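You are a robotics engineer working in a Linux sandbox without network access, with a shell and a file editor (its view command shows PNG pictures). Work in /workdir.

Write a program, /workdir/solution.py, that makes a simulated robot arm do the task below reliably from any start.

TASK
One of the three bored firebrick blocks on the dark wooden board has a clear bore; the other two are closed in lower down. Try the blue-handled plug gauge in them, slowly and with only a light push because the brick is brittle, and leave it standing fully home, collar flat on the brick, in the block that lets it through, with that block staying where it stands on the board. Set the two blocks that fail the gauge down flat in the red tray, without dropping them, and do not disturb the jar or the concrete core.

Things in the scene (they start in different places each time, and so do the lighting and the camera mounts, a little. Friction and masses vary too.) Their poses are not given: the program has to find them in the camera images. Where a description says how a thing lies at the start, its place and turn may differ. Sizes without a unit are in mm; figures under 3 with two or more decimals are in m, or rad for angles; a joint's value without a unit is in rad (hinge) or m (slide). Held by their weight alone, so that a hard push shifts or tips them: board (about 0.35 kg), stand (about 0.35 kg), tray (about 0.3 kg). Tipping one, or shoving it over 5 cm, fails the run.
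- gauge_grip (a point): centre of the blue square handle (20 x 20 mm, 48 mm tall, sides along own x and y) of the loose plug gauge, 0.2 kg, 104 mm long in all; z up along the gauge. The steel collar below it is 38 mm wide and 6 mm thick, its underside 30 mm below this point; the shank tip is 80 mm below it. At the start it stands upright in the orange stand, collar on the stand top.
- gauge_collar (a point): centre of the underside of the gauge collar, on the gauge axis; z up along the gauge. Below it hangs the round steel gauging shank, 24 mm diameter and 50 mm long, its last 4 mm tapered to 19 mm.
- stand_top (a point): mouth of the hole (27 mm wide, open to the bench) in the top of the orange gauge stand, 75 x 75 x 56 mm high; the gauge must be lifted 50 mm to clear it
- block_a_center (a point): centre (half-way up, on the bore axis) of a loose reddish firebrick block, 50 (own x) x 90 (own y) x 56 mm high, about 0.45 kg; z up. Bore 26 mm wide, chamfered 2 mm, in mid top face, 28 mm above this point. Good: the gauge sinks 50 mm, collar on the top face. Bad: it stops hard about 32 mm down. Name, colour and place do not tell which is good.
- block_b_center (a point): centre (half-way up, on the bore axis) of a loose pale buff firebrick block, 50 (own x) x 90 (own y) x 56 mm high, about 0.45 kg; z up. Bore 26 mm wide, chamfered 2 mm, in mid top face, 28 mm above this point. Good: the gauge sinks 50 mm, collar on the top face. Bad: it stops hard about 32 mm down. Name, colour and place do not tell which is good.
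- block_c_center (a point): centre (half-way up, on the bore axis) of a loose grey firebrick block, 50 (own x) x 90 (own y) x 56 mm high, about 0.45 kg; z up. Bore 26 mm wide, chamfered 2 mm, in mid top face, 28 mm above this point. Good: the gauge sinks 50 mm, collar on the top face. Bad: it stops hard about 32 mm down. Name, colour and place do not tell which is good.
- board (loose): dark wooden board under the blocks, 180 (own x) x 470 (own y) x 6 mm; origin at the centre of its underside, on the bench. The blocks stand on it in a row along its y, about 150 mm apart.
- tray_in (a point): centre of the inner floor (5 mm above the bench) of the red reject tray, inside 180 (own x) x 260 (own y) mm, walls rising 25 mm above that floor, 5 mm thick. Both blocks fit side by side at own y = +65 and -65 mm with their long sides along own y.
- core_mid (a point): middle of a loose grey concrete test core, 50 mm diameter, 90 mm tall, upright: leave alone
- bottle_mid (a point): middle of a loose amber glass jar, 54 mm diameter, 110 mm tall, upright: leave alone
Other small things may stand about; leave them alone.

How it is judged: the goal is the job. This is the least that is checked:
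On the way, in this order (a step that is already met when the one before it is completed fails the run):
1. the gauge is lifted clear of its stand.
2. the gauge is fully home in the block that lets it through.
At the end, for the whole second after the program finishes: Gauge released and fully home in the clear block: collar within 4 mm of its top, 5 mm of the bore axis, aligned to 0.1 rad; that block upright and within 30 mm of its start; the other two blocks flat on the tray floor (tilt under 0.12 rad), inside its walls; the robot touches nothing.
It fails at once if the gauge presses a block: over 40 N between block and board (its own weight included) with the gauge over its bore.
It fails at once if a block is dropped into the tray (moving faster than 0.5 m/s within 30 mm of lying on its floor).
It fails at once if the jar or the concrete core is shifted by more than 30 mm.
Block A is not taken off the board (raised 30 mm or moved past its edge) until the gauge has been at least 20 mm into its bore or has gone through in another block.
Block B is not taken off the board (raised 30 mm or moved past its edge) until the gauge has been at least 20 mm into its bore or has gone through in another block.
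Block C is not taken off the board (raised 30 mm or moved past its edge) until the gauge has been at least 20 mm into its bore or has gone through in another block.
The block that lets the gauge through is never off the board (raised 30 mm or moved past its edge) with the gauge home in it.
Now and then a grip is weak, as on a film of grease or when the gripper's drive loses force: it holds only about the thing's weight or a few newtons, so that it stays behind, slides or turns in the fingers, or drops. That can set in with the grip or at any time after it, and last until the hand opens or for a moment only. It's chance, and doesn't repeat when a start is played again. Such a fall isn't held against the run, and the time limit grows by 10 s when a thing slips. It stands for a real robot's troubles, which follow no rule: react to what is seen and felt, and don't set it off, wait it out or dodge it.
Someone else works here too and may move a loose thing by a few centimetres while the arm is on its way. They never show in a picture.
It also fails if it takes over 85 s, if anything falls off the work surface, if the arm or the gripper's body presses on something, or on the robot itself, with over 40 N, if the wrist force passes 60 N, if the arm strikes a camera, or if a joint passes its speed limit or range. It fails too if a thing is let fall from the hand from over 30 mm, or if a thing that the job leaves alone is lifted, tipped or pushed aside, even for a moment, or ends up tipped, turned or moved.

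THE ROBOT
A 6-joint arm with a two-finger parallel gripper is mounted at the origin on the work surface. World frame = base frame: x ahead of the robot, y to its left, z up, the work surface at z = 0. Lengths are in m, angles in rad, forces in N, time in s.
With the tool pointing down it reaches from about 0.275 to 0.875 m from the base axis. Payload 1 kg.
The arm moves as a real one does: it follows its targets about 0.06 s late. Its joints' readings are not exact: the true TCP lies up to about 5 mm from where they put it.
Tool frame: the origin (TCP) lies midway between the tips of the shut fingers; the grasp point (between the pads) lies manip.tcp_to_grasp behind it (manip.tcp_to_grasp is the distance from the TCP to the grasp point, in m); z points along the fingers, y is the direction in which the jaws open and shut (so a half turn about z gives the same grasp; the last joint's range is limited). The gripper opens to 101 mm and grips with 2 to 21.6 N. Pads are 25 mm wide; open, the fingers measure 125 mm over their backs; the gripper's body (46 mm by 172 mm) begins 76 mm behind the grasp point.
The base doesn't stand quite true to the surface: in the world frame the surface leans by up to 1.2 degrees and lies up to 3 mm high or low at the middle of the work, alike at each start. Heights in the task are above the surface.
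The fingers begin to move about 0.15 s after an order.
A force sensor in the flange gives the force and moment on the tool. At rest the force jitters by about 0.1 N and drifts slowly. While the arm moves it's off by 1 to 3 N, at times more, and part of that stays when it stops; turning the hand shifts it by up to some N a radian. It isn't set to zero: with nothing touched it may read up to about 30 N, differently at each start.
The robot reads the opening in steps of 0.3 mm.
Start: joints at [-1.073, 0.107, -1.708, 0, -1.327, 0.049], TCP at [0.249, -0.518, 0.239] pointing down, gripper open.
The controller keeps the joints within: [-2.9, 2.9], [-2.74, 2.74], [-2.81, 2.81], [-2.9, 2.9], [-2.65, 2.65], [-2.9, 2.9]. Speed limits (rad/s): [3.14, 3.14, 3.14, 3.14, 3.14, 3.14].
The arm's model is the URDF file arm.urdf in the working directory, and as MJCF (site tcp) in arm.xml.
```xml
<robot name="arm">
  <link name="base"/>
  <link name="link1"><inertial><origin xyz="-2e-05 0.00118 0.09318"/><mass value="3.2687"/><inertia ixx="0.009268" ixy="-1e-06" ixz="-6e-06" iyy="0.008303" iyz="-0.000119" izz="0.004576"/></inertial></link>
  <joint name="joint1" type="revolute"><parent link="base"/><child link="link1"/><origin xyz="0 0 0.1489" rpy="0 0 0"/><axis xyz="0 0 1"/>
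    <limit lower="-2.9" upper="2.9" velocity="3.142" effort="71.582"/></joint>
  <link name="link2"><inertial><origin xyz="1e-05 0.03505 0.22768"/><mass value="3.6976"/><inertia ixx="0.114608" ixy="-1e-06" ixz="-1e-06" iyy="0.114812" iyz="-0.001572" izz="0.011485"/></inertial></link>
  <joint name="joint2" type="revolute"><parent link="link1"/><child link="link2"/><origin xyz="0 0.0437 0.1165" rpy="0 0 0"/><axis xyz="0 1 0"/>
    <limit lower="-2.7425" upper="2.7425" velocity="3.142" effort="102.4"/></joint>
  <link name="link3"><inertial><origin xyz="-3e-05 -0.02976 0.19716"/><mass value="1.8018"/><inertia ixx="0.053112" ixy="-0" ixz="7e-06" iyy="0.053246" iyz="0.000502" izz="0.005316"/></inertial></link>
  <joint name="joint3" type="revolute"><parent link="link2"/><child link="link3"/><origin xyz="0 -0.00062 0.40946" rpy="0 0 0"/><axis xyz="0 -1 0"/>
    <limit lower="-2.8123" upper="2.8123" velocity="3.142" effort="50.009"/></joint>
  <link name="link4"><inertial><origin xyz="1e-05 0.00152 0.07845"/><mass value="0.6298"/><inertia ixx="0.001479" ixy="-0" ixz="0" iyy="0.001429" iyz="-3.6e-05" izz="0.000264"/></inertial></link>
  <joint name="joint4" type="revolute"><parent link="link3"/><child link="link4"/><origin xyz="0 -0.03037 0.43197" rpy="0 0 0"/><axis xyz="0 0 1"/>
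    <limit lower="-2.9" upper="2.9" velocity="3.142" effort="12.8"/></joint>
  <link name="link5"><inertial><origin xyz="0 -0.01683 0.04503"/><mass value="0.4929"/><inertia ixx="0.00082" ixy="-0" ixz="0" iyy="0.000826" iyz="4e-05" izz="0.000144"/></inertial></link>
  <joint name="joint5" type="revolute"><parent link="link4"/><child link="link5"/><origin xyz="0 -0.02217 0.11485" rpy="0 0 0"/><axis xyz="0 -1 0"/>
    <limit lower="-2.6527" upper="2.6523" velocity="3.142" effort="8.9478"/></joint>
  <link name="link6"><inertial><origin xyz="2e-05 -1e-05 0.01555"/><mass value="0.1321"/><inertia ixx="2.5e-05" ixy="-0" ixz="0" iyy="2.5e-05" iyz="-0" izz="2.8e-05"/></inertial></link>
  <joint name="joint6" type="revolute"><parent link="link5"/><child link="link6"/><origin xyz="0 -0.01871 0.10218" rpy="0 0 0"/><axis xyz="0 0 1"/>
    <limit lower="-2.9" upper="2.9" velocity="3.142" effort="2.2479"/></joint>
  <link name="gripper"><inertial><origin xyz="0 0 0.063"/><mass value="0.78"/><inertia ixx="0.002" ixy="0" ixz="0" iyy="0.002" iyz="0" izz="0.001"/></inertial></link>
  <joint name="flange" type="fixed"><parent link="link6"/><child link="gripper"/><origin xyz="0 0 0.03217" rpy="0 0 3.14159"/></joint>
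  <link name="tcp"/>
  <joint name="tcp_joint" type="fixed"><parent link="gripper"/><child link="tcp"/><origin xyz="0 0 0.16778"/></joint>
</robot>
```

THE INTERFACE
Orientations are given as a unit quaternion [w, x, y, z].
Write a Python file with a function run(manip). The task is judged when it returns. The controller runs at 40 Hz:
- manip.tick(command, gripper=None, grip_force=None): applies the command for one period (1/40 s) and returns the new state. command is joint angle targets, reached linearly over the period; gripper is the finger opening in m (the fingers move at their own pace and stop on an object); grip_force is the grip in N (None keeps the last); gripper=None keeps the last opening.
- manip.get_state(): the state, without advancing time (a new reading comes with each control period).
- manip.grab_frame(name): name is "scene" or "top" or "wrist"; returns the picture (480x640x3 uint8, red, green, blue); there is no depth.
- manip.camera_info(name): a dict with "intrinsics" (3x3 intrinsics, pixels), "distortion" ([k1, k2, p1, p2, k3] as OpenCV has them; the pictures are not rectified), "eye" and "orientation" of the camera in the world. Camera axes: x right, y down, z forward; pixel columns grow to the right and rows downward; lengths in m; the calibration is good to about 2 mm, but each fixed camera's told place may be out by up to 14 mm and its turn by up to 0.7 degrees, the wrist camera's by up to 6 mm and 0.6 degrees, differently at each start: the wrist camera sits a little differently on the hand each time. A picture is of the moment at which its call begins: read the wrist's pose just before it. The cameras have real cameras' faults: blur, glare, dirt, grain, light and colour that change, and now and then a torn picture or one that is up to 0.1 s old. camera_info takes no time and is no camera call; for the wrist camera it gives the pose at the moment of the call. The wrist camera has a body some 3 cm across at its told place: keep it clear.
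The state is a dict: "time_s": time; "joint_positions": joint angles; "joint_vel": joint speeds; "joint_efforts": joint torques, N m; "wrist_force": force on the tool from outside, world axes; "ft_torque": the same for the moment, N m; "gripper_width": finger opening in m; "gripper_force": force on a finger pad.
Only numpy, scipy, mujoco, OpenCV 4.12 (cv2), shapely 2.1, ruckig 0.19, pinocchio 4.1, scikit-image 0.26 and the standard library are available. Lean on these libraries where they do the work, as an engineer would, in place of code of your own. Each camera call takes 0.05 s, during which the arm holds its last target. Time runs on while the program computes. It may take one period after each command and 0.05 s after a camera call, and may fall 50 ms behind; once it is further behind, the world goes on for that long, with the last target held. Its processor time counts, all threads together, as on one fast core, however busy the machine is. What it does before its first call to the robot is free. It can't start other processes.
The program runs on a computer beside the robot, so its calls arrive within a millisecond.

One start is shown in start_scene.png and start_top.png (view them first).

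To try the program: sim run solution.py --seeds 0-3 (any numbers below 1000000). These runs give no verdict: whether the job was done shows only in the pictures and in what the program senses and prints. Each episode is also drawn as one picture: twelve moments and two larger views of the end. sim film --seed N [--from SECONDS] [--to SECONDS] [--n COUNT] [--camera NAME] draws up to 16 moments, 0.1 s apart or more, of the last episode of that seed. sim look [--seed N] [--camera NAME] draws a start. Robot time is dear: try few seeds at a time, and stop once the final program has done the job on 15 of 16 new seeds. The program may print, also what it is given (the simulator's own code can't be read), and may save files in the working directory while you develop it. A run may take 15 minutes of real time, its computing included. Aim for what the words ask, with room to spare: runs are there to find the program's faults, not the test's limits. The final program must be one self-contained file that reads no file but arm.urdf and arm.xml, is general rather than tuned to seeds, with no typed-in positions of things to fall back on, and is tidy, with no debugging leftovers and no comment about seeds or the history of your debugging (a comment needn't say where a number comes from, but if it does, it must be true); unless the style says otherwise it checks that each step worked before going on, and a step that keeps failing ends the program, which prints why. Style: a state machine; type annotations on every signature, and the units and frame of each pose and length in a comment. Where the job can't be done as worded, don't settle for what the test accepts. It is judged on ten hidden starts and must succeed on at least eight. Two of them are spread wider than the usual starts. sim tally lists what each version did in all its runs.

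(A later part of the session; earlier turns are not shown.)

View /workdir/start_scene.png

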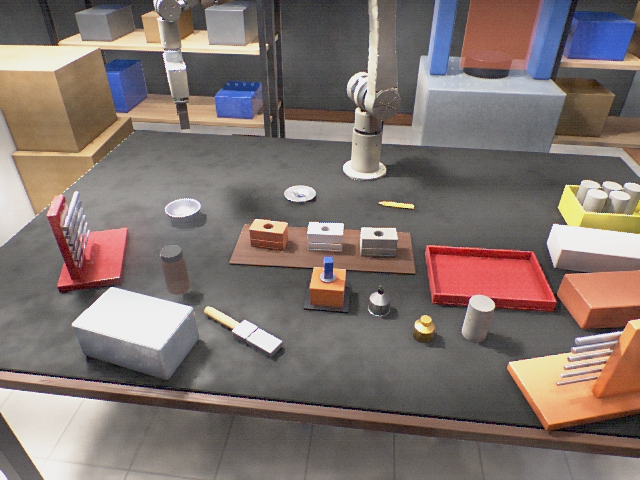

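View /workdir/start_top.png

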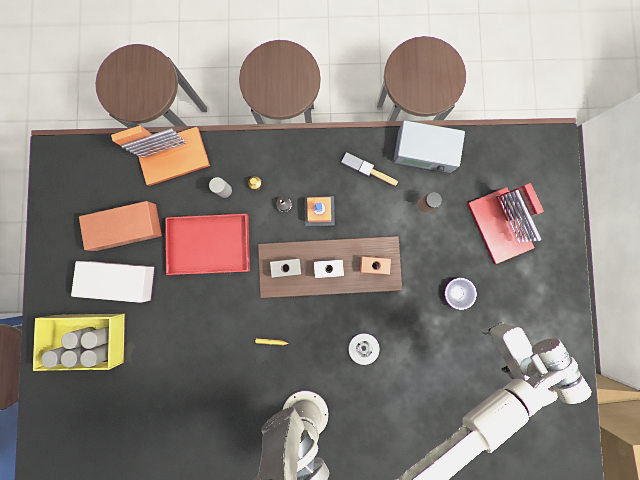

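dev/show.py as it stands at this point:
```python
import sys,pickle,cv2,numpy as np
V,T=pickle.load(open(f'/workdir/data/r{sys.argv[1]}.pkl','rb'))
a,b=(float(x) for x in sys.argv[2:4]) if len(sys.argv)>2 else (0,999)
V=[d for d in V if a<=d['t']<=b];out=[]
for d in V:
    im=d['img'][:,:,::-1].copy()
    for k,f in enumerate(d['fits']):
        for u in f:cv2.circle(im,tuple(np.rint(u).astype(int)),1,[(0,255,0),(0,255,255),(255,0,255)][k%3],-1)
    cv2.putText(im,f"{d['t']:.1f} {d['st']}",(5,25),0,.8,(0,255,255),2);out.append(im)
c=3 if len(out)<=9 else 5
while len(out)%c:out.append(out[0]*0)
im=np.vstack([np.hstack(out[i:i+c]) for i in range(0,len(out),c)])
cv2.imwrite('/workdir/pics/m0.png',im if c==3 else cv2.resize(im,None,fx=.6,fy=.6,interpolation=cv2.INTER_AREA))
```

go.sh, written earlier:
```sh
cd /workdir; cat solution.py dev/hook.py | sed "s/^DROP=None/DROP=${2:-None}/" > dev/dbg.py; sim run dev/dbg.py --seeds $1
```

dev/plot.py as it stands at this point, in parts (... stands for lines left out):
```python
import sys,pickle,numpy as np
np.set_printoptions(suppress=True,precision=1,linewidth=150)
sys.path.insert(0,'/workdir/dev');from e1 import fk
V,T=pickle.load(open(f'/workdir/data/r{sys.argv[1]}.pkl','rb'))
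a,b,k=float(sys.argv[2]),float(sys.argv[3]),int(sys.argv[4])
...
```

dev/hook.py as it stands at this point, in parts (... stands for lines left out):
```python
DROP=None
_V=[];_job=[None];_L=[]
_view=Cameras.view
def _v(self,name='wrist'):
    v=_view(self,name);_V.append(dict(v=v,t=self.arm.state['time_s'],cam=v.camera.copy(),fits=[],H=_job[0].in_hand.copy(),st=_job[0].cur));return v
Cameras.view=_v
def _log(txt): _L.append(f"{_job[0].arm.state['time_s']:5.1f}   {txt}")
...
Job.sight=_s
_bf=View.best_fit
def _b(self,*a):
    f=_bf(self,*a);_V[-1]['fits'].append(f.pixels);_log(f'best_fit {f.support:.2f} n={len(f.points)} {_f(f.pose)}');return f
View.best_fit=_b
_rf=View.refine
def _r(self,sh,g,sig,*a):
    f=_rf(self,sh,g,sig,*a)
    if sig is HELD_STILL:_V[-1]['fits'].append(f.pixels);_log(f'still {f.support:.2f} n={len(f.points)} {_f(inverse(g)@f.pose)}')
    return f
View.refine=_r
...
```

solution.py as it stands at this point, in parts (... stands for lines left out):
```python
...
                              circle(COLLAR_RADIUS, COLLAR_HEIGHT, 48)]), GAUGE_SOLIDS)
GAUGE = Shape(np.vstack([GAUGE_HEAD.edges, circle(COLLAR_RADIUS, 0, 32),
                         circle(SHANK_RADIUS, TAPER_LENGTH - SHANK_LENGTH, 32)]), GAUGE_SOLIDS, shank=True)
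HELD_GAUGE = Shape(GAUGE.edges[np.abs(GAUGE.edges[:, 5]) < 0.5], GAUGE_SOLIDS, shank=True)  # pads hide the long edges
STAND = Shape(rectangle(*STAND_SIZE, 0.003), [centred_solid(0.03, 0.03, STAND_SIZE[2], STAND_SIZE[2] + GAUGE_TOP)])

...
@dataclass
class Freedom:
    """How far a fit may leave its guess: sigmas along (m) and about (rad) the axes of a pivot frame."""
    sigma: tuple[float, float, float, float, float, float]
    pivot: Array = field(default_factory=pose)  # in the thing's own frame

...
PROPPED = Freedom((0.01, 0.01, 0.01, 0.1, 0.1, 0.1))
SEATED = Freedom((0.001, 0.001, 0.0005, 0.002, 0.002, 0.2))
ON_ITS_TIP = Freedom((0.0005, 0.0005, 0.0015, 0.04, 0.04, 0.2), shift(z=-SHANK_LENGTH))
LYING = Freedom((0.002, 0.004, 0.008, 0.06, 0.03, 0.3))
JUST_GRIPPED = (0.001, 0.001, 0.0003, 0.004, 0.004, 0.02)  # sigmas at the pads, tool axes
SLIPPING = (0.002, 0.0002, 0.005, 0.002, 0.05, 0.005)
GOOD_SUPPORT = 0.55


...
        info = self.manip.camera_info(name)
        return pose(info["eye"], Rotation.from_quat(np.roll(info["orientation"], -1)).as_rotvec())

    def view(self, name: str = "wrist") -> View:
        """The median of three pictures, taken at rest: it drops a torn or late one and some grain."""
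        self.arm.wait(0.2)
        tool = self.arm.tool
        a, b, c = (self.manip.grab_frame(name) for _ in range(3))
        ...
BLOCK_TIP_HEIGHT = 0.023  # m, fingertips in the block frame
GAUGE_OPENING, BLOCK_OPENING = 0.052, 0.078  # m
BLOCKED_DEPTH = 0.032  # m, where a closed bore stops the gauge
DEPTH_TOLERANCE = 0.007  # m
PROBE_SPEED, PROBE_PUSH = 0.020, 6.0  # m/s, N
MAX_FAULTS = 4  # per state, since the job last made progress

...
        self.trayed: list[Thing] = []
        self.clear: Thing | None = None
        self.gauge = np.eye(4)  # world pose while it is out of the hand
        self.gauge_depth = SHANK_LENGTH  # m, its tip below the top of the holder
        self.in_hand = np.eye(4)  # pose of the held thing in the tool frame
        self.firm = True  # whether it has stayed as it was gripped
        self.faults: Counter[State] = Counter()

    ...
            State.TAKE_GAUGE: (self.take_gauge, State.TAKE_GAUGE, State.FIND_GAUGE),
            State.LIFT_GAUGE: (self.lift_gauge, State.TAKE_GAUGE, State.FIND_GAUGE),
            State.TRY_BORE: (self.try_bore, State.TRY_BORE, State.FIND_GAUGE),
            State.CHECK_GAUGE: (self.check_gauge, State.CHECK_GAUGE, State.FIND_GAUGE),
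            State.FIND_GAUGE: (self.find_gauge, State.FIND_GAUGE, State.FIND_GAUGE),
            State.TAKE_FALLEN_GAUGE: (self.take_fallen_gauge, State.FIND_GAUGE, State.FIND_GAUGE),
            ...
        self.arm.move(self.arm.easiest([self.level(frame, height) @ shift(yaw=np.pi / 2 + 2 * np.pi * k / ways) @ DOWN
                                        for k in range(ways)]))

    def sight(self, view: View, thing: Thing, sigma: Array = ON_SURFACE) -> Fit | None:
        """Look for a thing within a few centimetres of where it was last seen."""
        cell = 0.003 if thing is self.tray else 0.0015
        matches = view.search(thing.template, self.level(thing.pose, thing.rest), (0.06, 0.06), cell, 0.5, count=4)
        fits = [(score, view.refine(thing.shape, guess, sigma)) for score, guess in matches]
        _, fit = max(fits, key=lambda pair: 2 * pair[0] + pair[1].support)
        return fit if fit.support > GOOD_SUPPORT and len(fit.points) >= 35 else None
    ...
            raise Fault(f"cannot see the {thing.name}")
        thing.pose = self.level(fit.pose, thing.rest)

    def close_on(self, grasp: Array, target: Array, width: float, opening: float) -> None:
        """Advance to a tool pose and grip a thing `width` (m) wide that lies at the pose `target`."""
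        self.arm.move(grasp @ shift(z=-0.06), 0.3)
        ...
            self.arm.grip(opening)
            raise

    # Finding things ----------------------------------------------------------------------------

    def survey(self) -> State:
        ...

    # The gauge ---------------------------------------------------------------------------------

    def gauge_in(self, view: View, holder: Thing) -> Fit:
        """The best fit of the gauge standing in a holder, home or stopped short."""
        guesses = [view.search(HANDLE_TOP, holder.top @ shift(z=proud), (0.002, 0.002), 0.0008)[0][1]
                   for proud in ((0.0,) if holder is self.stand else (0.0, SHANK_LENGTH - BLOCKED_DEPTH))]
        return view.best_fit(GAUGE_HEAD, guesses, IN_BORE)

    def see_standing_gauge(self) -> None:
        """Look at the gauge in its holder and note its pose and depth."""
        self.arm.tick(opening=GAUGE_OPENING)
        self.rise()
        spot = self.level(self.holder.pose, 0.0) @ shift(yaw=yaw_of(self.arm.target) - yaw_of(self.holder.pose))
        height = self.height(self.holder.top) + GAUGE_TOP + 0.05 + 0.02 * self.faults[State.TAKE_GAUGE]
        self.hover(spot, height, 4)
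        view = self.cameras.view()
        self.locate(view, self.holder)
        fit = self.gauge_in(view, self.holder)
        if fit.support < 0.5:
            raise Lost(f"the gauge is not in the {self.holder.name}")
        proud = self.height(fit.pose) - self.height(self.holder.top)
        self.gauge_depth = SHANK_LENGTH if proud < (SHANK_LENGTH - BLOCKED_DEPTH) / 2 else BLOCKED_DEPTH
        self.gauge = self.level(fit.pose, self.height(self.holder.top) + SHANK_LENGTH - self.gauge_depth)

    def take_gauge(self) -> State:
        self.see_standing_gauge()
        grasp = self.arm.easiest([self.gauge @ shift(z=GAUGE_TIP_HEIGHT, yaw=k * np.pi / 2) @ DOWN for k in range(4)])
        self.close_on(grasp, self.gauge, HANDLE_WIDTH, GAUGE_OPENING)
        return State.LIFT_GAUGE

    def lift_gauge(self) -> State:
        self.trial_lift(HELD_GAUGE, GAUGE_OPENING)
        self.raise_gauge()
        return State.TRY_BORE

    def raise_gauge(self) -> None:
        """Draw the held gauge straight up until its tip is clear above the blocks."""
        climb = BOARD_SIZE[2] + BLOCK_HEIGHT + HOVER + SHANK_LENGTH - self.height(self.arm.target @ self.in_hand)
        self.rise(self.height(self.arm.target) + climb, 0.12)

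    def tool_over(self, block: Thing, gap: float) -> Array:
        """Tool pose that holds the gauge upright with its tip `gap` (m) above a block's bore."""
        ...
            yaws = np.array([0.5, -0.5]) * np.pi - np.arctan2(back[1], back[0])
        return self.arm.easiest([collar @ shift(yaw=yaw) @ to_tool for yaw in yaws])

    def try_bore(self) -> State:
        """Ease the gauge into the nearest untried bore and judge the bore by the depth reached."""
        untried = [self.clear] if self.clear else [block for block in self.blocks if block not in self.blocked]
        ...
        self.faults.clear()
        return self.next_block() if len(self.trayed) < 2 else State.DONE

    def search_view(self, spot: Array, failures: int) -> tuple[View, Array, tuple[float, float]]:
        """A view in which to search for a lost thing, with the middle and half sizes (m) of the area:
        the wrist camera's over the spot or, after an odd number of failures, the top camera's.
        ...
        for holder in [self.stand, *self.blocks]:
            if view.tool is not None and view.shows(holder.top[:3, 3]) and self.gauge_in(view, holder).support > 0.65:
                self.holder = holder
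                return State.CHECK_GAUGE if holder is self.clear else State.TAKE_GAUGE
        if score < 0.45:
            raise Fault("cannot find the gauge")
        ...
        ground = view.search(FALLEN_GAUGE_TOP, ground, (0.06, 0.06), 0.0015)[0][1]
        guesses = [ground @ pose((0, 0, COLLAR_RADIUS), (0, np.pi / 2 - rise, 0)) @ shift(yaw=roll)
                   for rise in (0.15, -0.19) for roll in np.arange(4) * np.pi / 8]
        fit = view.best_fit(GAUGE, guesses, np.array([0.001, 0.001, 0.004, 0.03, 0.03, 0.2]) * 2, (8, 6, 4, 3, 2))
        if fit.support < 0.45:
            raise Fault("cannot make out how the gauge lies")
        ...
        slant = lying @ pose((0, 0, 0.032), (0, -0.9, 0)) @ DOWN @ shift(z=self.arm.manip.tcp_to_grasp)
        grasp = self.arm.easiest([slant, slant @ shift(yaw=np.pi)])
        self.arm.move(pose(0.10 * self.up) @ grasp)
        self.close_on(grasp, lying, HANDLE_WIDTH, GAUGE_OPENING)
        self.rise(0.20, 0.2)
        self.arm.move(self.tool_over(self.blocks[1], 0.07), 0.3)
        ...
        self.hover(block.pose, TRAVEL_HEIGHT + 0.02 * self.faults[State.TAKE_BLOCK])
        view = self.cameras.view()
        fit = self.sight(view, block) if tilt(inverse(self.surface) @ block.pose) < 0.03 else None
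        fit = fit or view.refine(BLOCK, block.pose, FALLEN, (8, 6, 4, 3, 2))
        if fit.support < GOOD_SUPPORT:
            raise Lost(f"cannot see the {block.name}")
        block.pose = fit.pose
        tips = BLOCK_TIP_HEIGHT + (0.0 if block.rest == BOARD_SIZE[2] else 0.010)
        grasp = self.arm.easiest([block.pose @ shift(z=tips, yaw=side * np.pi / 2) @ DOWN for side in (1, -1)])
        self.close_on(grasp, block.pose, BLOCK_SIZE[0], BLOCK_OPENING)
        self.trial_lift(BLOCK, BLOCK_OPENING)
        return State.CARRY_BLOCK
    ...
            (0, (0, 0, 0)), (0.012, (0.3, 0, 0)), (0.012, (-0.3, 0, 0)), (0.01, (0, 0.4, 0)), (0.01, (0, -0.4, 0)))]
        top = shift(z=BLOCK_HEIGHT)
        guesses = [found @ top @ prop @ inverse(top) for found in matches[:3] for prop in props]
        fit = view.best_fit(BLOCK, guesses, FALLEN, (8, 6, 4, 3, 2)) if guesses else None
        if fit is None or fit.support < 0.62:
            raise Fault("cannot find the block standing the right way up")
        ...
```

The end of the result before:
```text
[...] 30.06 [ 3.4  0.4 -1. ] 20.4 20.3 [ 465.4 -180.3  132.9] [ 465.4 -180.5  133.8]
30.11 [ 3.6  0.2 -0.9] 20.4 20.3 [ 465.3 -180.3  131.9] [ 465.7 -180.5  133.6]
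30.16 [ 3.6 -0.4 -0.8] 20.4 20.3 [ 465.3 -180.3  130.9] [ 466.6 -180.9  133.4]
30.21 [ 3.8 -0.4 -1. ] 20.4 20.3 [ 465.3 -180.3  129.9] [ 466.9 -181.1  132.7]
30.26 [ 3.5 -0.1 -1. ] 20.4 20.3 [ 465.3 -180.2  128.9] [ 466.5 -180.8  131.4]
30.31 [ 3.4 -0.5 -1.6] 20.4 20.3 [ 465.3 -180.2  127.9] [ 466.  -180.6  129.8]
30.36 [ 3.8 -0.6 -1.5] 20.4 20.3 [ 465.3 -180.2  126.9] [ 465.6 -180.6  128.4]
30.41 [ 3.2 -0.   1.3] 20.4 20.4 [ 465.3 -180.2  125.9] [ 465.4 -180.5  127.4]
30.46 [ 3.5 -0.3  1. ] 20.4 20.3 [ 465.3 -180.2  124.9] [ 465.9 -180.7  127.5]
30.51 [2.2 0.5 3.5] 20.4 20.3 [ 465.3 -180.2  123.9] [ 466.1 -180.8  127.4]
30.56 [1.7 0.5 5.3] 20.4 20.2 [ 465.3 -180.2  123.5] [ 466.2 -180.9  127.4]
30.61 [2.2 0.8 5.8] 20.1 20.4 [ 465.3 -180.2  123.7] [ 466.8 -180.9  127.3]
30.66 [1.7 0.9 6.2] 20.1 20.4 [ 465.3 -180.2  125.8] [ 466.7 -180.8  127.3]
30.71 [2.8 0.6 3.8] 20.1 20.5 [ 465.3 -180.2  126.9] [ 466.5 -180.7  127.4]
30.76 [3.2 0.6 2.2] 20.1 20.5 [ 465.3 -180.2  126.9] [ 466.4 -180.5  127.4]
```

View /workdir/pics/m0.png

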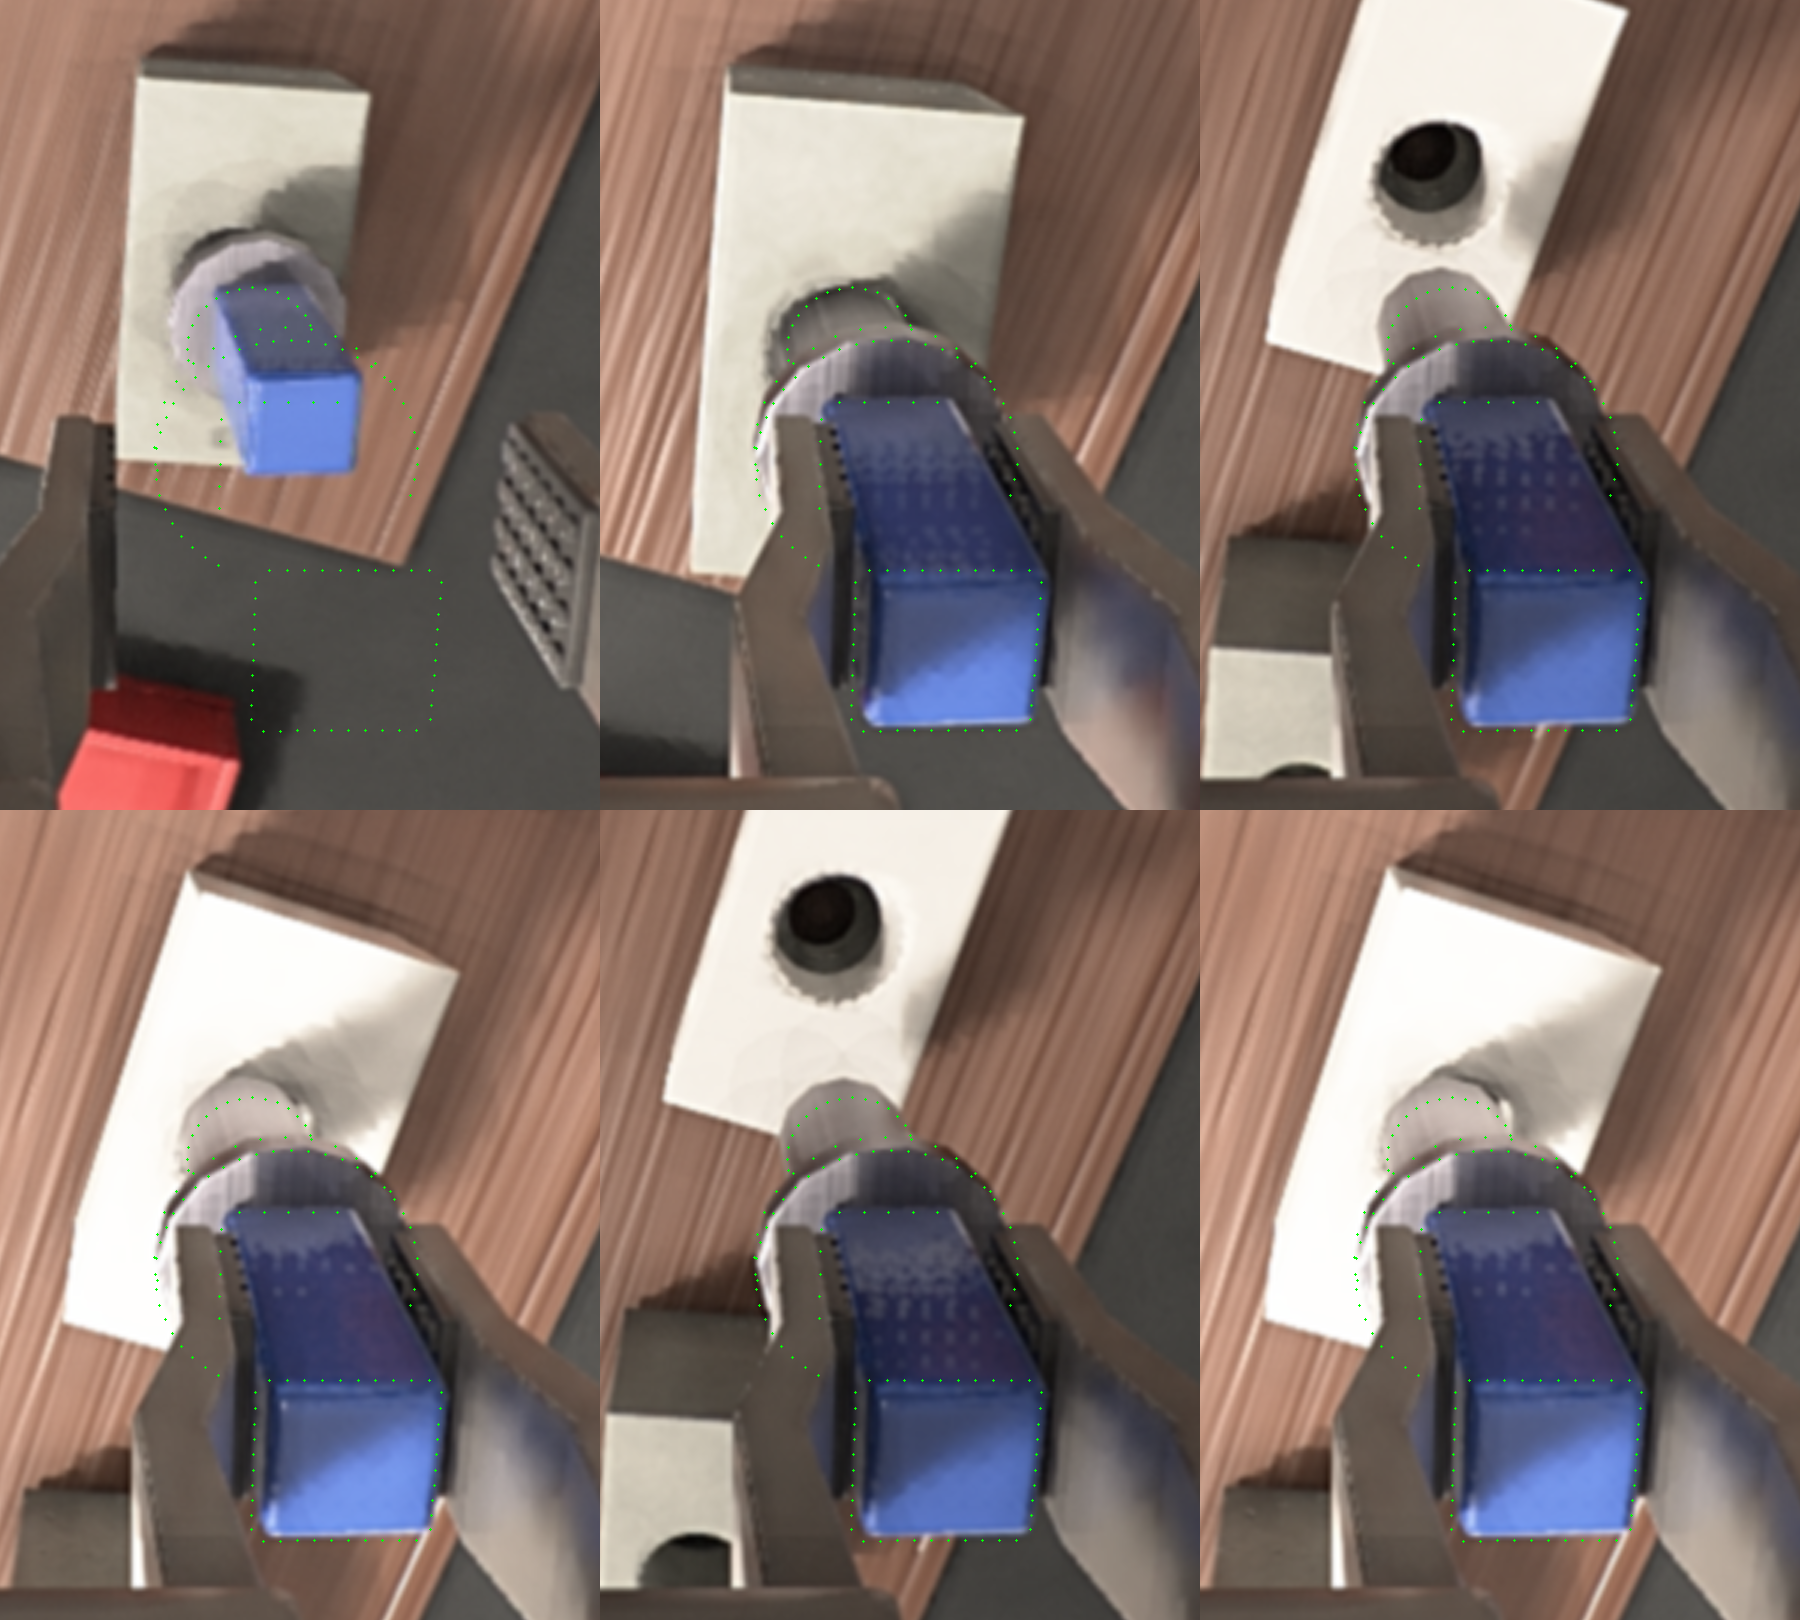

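```bash
cd /workdir; cat > dev/ed.py <<'E'
s=open('/workdir/solution.py').read()
def rep(a,b):
    global s
    assert s.count(a)==1,(s.count(a),a)
    s=s.replace(a,b)
def span(a,b,new):
    global s
    assert s.count(a)==1,(s.count(a),a)
    i=s.index(a);j=s.index(b,i+1);s=s[:i]+new+s[j:]
def save():open('/workdir/solution.py','w').write(s)
E
cat > /tmp/x.py <<'E'
import sys;sys.path.insert(0,'/workdir/dev')
from ed import *
span("HELD_GAUGE = ","STAND = ",'''HELD_HEAD = Shape(GAUGE_HEAD.edges[np.abs(GAUGE_HEAD.edges[:, 5]) < 0.5], GAUGE_SOLIDS)  # pads hide the long edges
SHANK_END = Shape(circle(SHANK_RADIUS, TAPER_LENGTH - SHANK_LENGTH, 56), GAUGE_SOLIDS, shank=True)
HELD_GAUGE = Shape(np.vstack([HELD_HEAD.edges, SHANK_END.edges]), GAUGE_SOLIDS, shank=True)
''')
rep("SLIPPING = (0.002, 0.0002, 0.005, 0.002, 0.05, 0.005)\n","SLIPPING = (0.002, 0.0003, 0.005, 0.004, 0.03, 0.005)\nSWINGING = (0.0002, 0.0002, 0.0002, 0.02, 0.04, 0.002)\n")
rep("sigma: Array = ON_SURFACE) -> Fit | None","freedom: Freedom = ON_SURFACE) -> Fit | None")
rep("view.refine(thing.shape, guess, sigma))","view.refine(thing.shape, guess, freedom))")
span("    def close_on(","    # Finding things",'''    def close_on(self, grasp: Array, target: Array, shape: Shape, width: float, opening: float) -> None:
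        """Advance to a tool pose and grip a thing `width` (m) wide that lies at the pose `target`."""
        self.arm.move(grasp @ shift(z=-0.06), 0.3)
        self.arm.move(grasp, 0.12, bump=8.0)
        found = self.arm.grip(0.0)
        if abs(found - width) > 0.004:
            self.arm.grip(opening)
            raise Fault(f"the fingers closed to {found * 1000:.0f} mm instead of {width * 1000:.0f}")
        self.arm.held_width = found
        self.in_hand, self.firm = inverse(grasp) @ target, True
        view = self.cameras.view(settle=0.0)
        fit = view.refine(shape, view.tool @ self.in_hand, self.between_pads(JUST_GRIPPED))
        if fit.support > GOOD_SUPPORT:
            self.in_hand = inverse(view.tool) @ fit.pose

    def between_pads(self, sigma: tuple[float, ...]) -> Freedom:
        return Freedom(sigma, inverse(self.in_hand) @ self.pads)

    def swung(self, view: View, angle: float) -> Array:
        """World pose of the held thing if it had swung about the jaws' axis by an angle (rad)."""
        return view.tool @ self.pads @ pose(turn=(0, angle, 0)) @ inverse(self.pads) @ self.in_hand

    def check_grip(self, view: View, shape: Shape) -> None:
        """See whether the held thing has slid or swung in the fingers, and follow it if so."""
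        freedom = self.between_pads(SLIPPING)
        fit = view.refine(shape, view.tool @ self.in_hand, freedom, (8, 5, 3, 2))
        if fit.support < 0.7:
            guesses = [self.swung(view, angle) @ shift(z=slide)
                       for slide in np.arange(-0.024, 0.013, 0.006) for angle in (0, -0.12, 0.12, -0.25, 0.25)]
            rough = sorted((view.refine(shape, guess, freedom, (8, 4)) for guess in guesses), key=lambda one: -one.support)
            far = view.best_fit(shape, [one.pose for one in rough[:4]], freedom, (3, 2))
            fit = far if far.support > fit.support + 0.12 else fit
        change = inverse(view.tool @ self.in_hand) @ fit.pose
        slid = float(np.linalg.norm(change[:3, 3]))
        if fit.support > 0.5 and (slid > 0.004 or tilt(change) > 0.08):
            self.in_hand, self.firm = inverse(view.tool) @ fit.pose, False
            self.report(f"the held thing has moved {slid * 1000:.0f} mm and {tilt(change):.2f} rad in the fingers")

    def trial_lift(self, shape: Shape, opening: float) -> None:
        """Lift the held thing a little; if it does not come along firmly, put it back and let go."""
        try:
            self.arm.move(pose(TRIAL_LIFT * self.up) @ self.arm.target, 0.06)
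            self.check_grip(self.cameras.view(), shape)
            if not self.firm:
                self.arm.press(self.up, TRIAL_LIFT, 0.03, PROBE_PUSH)
                raise Fault("the grip is weak")
        except Fault:
            self.arm.grip(opening)
            raise

''')
rep("    sigma: tuple[float, float, float, float, float, float]","    sigma: tuple[float, ...]")
rep('''def view(self, name: str = "wrist") -> View:
        """The median of three pictures, taken at rest: it drops a torn or late one and some grain."""
        self.arm.wait(0.2)''','''def view(self, name: str = "wrist", settle: float = 0.2) -> View:
        """The median of three pictures taken after `settle` (s): it drops a torn or late one and some grain."""
        self.arm.wait(settle)''')
rep("        self.firm = True  #","        self.pads = shift(z=-manip.tcp_to_grasp)  # the grasp point, tool frame\n        self.firm = True  #")
span("    def gauge_in(","    def raise_gauge",'''    def gauge_in(self, view: View, holder: Thing) -> Fit:
        """The best fit of the gauge standing in a holder: home, or stopped short and free to lean."""
        cases = [(0.0, 0.002, SEATED), (SHANK_LENGTH - BLOCKED_DEPTH, 0.005, ON_ITS_TIP)]
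        fits = []
        for proud, play, freedom in cases[:1] if holder is self.stand else cases:
            collar = holder.top @ shift(z=proud)
            found = inverse(collar) @ view.search(HANDLE_TOP, collar, (play, play), 0.0008)[0][1]
            if proud:
                lean = np.cross((0, 0, 1), found[:3, 3]) / (SHANK_LENGTH + GAUGE_TOP)
                found = freedom.pivot @ pose(turn=lean) @ inverse(freedom.pivot) @ shift(yaw=yaw_of(found))
            fits.append(view.refine(GAUGE_HEAD, collar @ found, freedom))
        return max(fits, key=lambda fit: fit.support)

    def see_standing_gauge(self) -> None:
        """Look at the gauge in its holder, from a little behind so that its height shows, and note its pose."""
        self.arm.tick(opening=GAUGE_OPENING)
        self.rise()
        spot = self.level(self.holder.pose, 0.0) @ shift(yaw=yaw_of(self.arm.target) - yaw_of(self.holder.pose))
        doubts = self.faults[State.TAKE_GAUGE] + self.faults[State.CHECK_GAUGE]
        self.hover(spot, self.height(self.holder.top) + GAUGE_TOP + 0.05 + 0.02 * doubts, 4)
        view = self.cameras.view()
        self.locate(view, self.holder)
        fit = self.gauge_in(view, self.holder)
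        if fit.support < 0.5:
            raise Lost(f"the gauge is not in the {self.holder.name}")
        self.gauge = fit.pose

    def take_gauge(self) -> State:
        self.see_standing_gauge()
        grasp = self.arm.easiest([self.gauge @ shift(z=GAUGE_TIP_HEIGHT, yaw=k * np.pi / 2) @ DOWN for k in range(4)])
        self.close_on(grasp, self.gauge, HELD_HEAD, HANDLE_WIDTH, GAUGE_OPENING)
        return State.LIFT_GAUGE

    def lift_gauge(self) -> State:
        self.trial_lift(HELD_HEAD, GAUGE_OPENING)
        return State.TRY_BORE

''')
rep(", from a little behind so that its height shows, and"," and")
rep("        self.gauge_depth = SHANK_LENGTH  # m, its tip below the top of the holder\n","")
span("    def try_bore(","    def search_view",'''    def aim_at(self, block: Thing) -> None:
        """Bring the gauge near a block and see both the bore and the shank's end in one picture."""
        self.raise_gauge()
        over = self.tool_over(block, HOVER)
        aside = (0.030 + 0.010 * self.faults[State.TRY_BORE]) * unit(over[:3, 0] * (1, 1, 0))
        self.arm.move(pose(-aside) @ over, 0.35)
        view = self.cameras.view()
        self.check_grip(view, HELD_GAUGE)
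        end = view.best_fit(SHANK_END, [self.swung(view, angle) for angle in (0, -0.035, 0.035, -0.07, 0.07)],
                            self.between_pads(SWINGING), (4, 3, 2))
        if end.support > 0.65:
            self.in_hand = inverse(view.tool) @ end.pose
        view.screens += [carried(solid, self.in_hand) for solid in GAUGE_SOLIDS]
        self.locate(view, block)

    def depth_in(self, block: Thing) -> float:
        """How far (m) the held gauge's tip is below a block's top."""
        return SHANK_LENGTH + self.height(block.top) - self.height(self.arm.tool @ self.in_hand)

    def try_bore(self) -> State:
        """Ease the gauge into the nearest untried bore and judge the bore by the depth reached."""
        untried = [self.clear] if self.clear else [block for block in self.blocks if block not in self.blocked]
        block = min(untried, key=lambda one: distance(one.pose, self.arm.target @ self.in_hand))
        self.aim_at(block)
        entry = self.tool_over(block, 0.006)
        ahead, across = unit(entry[:3, 0] * (1, 1, 0)), entry[:3, 1]
        for nudge in (0 * ahead, ahead, -ahead, across, -across):
            self.arm.move(pose(MOUTH_STEP * nudge) @ entry, 0.08, bump=8.0)
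            self.arm.press(self.up, SHANK_LENGTH + 0.016, PROBE_SPEED, PROBE_PUSH)
            if self.depth_in(block) > 0.008:
                break
        else:
            raise Fault(f"the gauge does not find the mouth of the {block.name}")
        self.holder = block
        self.check_grip(self.cameras.view(), HELD_HEAD)
        depth = self.depth_in(block)
        self.report(f"the gauge stops {depth * 1000:.0f} mm down in the {block.name}")
        if depth < BLOCKED_DEPTH - 0.010:
            raise Fault("the gauge jams near the mouth")
        if abs(depth - BLOCKED_DEPTH) < 0.006 and self.firm and tilt(self.in_hand @ DOWN) < 0.15:
            self.reject(block)
            return State.LIFT_GAUGE
        self.arm.grip(GAUGE_OPENING)
        return State.CHECK_GAUGE

    def reject(self, block: Thing) -> None:
        """Note a closed bore; if that leaves no clear one, doubt the verdicts and start over."""
        if block not in self.blocked:
            self.blocked.append(block)
        if block is self.clear or len(self.blocked) == len(self.blocks):
            self.blocked.clear()
            raise Fault("no bore seems to let the gauge through")

    def check_gauge(self) -> State:
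        """Judge by sight whether the released gauge stands home; also the last check of the job."""
        self.see_standing_gauge()
        if self.height(self.gauge) - self.height(self.holder.top) > 0.004:
            self.report(f"the gauge stands proud of the {self.holder.name}")
            self.reject(self.holder)
            return State.TAKE_GAUGE
        self.clear = self.holder
        self.faults.clear()
        return self.next_block() if len(self.trayed) < 2 else State.DONE

''')
rep("State.CHECK_GAUGE: (self.check_gauge, State.CHECK_GAUGE,","State.CHECK_GAUGE: (self.check_gauge, State.TAKE_GAUGE,")
rep("DEPTH_TOLERANCE = 0.007  # m\n","MOUTH_STEP = 0.0035  # m, between tries when the tip lands on the rim\n")
rep("return State.CHECK_GAUGE if holder is self.clear else State.TAKE_GAUGE","return State.TAKE_GAUGE if holder is self.stand else State.CHECK_GAUGE")
rep("np.array([0.001, 0.001, 0.004, 0.03, 0.03, 0.2]) * 2","LYING")
rep("LYING = Freedom((0.002, 0.004, 0.008, 0.06, 0.03, 0.3))","LYING = Freedom((0.002, 0.002, 0.008, 0.05, 0.05, 0.3))")
rep("self.close_on(grasp, lying, HANDLE_WIDTH","self.close_on(grasp, lying, HELD_GAUGE, HANDLE_WIDTH")
rep("self.close_on(grasp, block.pose, BLOCK_SIZE[0]","self.close_on(grasp, block.pose, BLOCK, BLOCK_SIZE[0]")
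rep("block.pose, FALLEN,","block.pose, PROPPED,")
rep("guesses, FALLEN,","guesses, PROPPED,")
save()
h=open('/workdir/dev/hook.py').read()
h=h.replace("def _v(self,name='wrist'):\n    v=_view(self,name)","def _v(self,*a,**k):\n    v=_view(self,*a,**k)")
h=h.replace("if sig is HELD_STILL:_V[-1]['fits'].append(f.pixels);_log(f'still","if sig.sigma is JUST_GRIPPED or (sig.sigma is SLIPPING and a==((8,5,3,2),)) or sig is SEATED or sig is ON_ITS_TIP:_V[-1]['fits'].append(f.pixels);_log(f'{ {id(JUST_GRIPPED):\"ref\",id(SLIPPING):\"held\",id(SEATED.sigma):\"seated\"}.get(id(sig.sigma),\"proud\")}")
h=h.replace("_log(f'best_fit {f.support:.2f} n={len(f.points)} {_f(f.pose)}')","_log(f'best_fit {f.support:.2f} n={len(f.points)} {_f(inverse(a[1][0])@f.pose)}')")
open('/workdir/dev/hook.py','w').write(h)
E
python3 /tmp/x.py; sh dev/go.sh 3; cat data/r1.log; python3 dev/show.py 1
```

View /workdir/pics/m0.png

```text
seed 3: ran (58.67 s, 0.62 s of it while the program computed)
  peaks (forces smoothed over 0.04 s; joint_speed as a share of its limit): {'wrist_N': 7.93, 'joint_speed': 0.69}; upsets: ['tray was moved 25 mm at 7.4 s']
  printed:
     15.5 s  the gauge stops 34 mm down in the first block
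     22.0 s  the gauge stops 33 mm down in the middle block
     29.3 s  the gauge stops 51 mm down in the last block
     57.1 s  done: the gauge is home and both closed blocks are in the tray
    record 1
seed 3 drawn, picture: /workdir/pics/film_5_3.png
1 run
  0.0   SURVEY
  0.3   CALIBRATE
  2.5   sight first block 0.94 n=139 moved 11.6
  2.5   sight middle block 0.94 n=155 moved 11.6
  2.5   sight last block 0.97 n=123 moved 9.9
  4.3   sight first block 0.96 n=128 moved 2.5
  4.3   sight middle block 0.79 n=123 moved 1.8
  4.3   sight stand NONE
  5.7   sight stand 1.00 n=88 moved 9.0
  5.7   cal mount [0.7 0.  0.5] [0.2 0.  0. ] surf [550.    0.    2.8] [0.7 0.2 0. ] [0.25 0.4  0.18 0.17 0.25 0.1 ]
  5.7   TAKE_GAUGE
  6.3   sight stand 1.00 n=100 moved 0.8
  6.3   seated 0.85 n=114 [-0.3  0.4 -0.1] [ 0.  -0.  -7.1]
  8.3   ref 0.88 n=38 [-0.6  0.6 -0. ] [ 0.1 -0.  -0. ]
  8.3   LIFT_GAUGE
  9.1   held 0.90 n=36 [-0.1  0.5 -0.4] [1.4 0.  0. ]
  9.1   TRY_BORE
 11.7   held 0.79 n=63 [-0.2 -0.1 -0.1] [-0.   0.1  0. ]
 11.7   best_fit 0.84 n=27 [-0.1 -0.1  0. ] [-0.2  0.3 -0. ]
 11.7   sight first block 0.90 n=122 moved 0.5
 15.3   press True h=78.1
 15.5   held 0.85 n=35 [-0.1  0.2  0.2] [ 0.6 -0.   0. ]
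 15.5   ** the gauge stops 34 mm down in the first block
 15.5   LIFT_GAUGE
 16.3   held 0.82 n=36 [-0.1  0.1  0.3] [0.5 0.  0. ]
 16.3   TRY_BORE
 18.2   held 0.79 n=61 [-0.1  0.   0. ] [ 0.1 -0.  -0. ]
 18.2   best_fit 0.74 n=25 [-0.  0.  0.] [-0.  0. -0.]
 18.2   sight middle block 0.76 n=111 moved 0.7
 21.8   press True h=78.8
 22.0   held 0.87 n=36 [-0.1  0.2  0.1] [ 0.6 -0.   0. ]
 22.0   ** the gauge stops 33 mm down in the middle block
 22.0   LIFT_GAUGE
 22.8   held 0.82 n=35 [-0.1  0.1  0.1] [0.4 0.  0. ]
 22.8   TRY_BORE
 24.6   held 0.88 n=68 [-0.1  0.1 -0.3] [ 0.1 -0.  -0. ]
 24.6   best_fit 0.90 n=31 [-0.  0. -0.] [0. 0. 0.]
 24.6   sight last block 0.93 n=128 moved 1.3
 29.1   press True h=61.2
 29.3   held 0.90 n=36 [-0.1  0.4  0.1] [ 0.7 -0.   0. ]
 29.3   ** the gauge stops 51 mm down in the last block
 30.0   CHECK_GAUGE
 31.0   sight last block 0.74 n=134 moved 0.5
 31.0   seated 0.68 n=103 [-0.   0.9 -0.1] [-0.   0.  -0.6]
 31.0   proud 0.50 n=88 [-0.   0.1 -0.1] [-0.2 -0.1  7.5]
 31.0   TAKE_BLOCK
 32.5   sight first block 0.96 n=156 moved 0.8
 34.6   ref 0.83 n=82 [-0.4 -0.2 -0.1] [0. 0. 0.]
 35.4   held 0.84 n=90 [-0.5  0.1 -1.7] [-0.3 -0.1 -0.1]
 35.4   CARRY_BLOCK
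 36.3   PLACE_BLOCK
 37.7   held 0.98 n=102 [-0.6  0.4 -2.2] [-0.1 -0.1 -0.2]
 37.7   sight tray 1.00 n=83 moved 34.2
 40.4   press True h=3.9
 41.8   sight first block 0.96 n=136 moved 1.1
 41.8   TAKE_BLOCK
 43.6   sight middle block 0.95 n=141 moved 0.7
 45.7   ref 0.80 n=89 [-0.7 -0.  -0.1] [ 0.1 -0.1 -0.1]
 46.5   held 0.94 n=100 [-0.1  0.1 -0.9] [-0.  -0.2 -0.1]
 46.5   CARRY_BLOCK
 47.4   PLACE_BLOCK
 49.8   held 0.95 n=102 [-0.2  0.1 -0.8] [-0.  -0.1 -0.1]
 49.8   sight tray 1.00 n=93 moved 0.6
 52.9   press True h=3.1
 54.3   sight middle block 0.96 n=137 moved 1.0
 54.3   CHECK_GAUGE
 57.1   sight last block 0.81 n=122 moved 1.1
 57.1   seated 0.72 n=103 [ 0.8 -0.4 -0.1] [-0.  -0.  -0.9]
 57.1   proud 0.53 n=71 [1.1 0.  0.1] [-0.1  1.2 -3.2]
 57.1   ** done: the gauge is home and both closed blocks are in the tray
```

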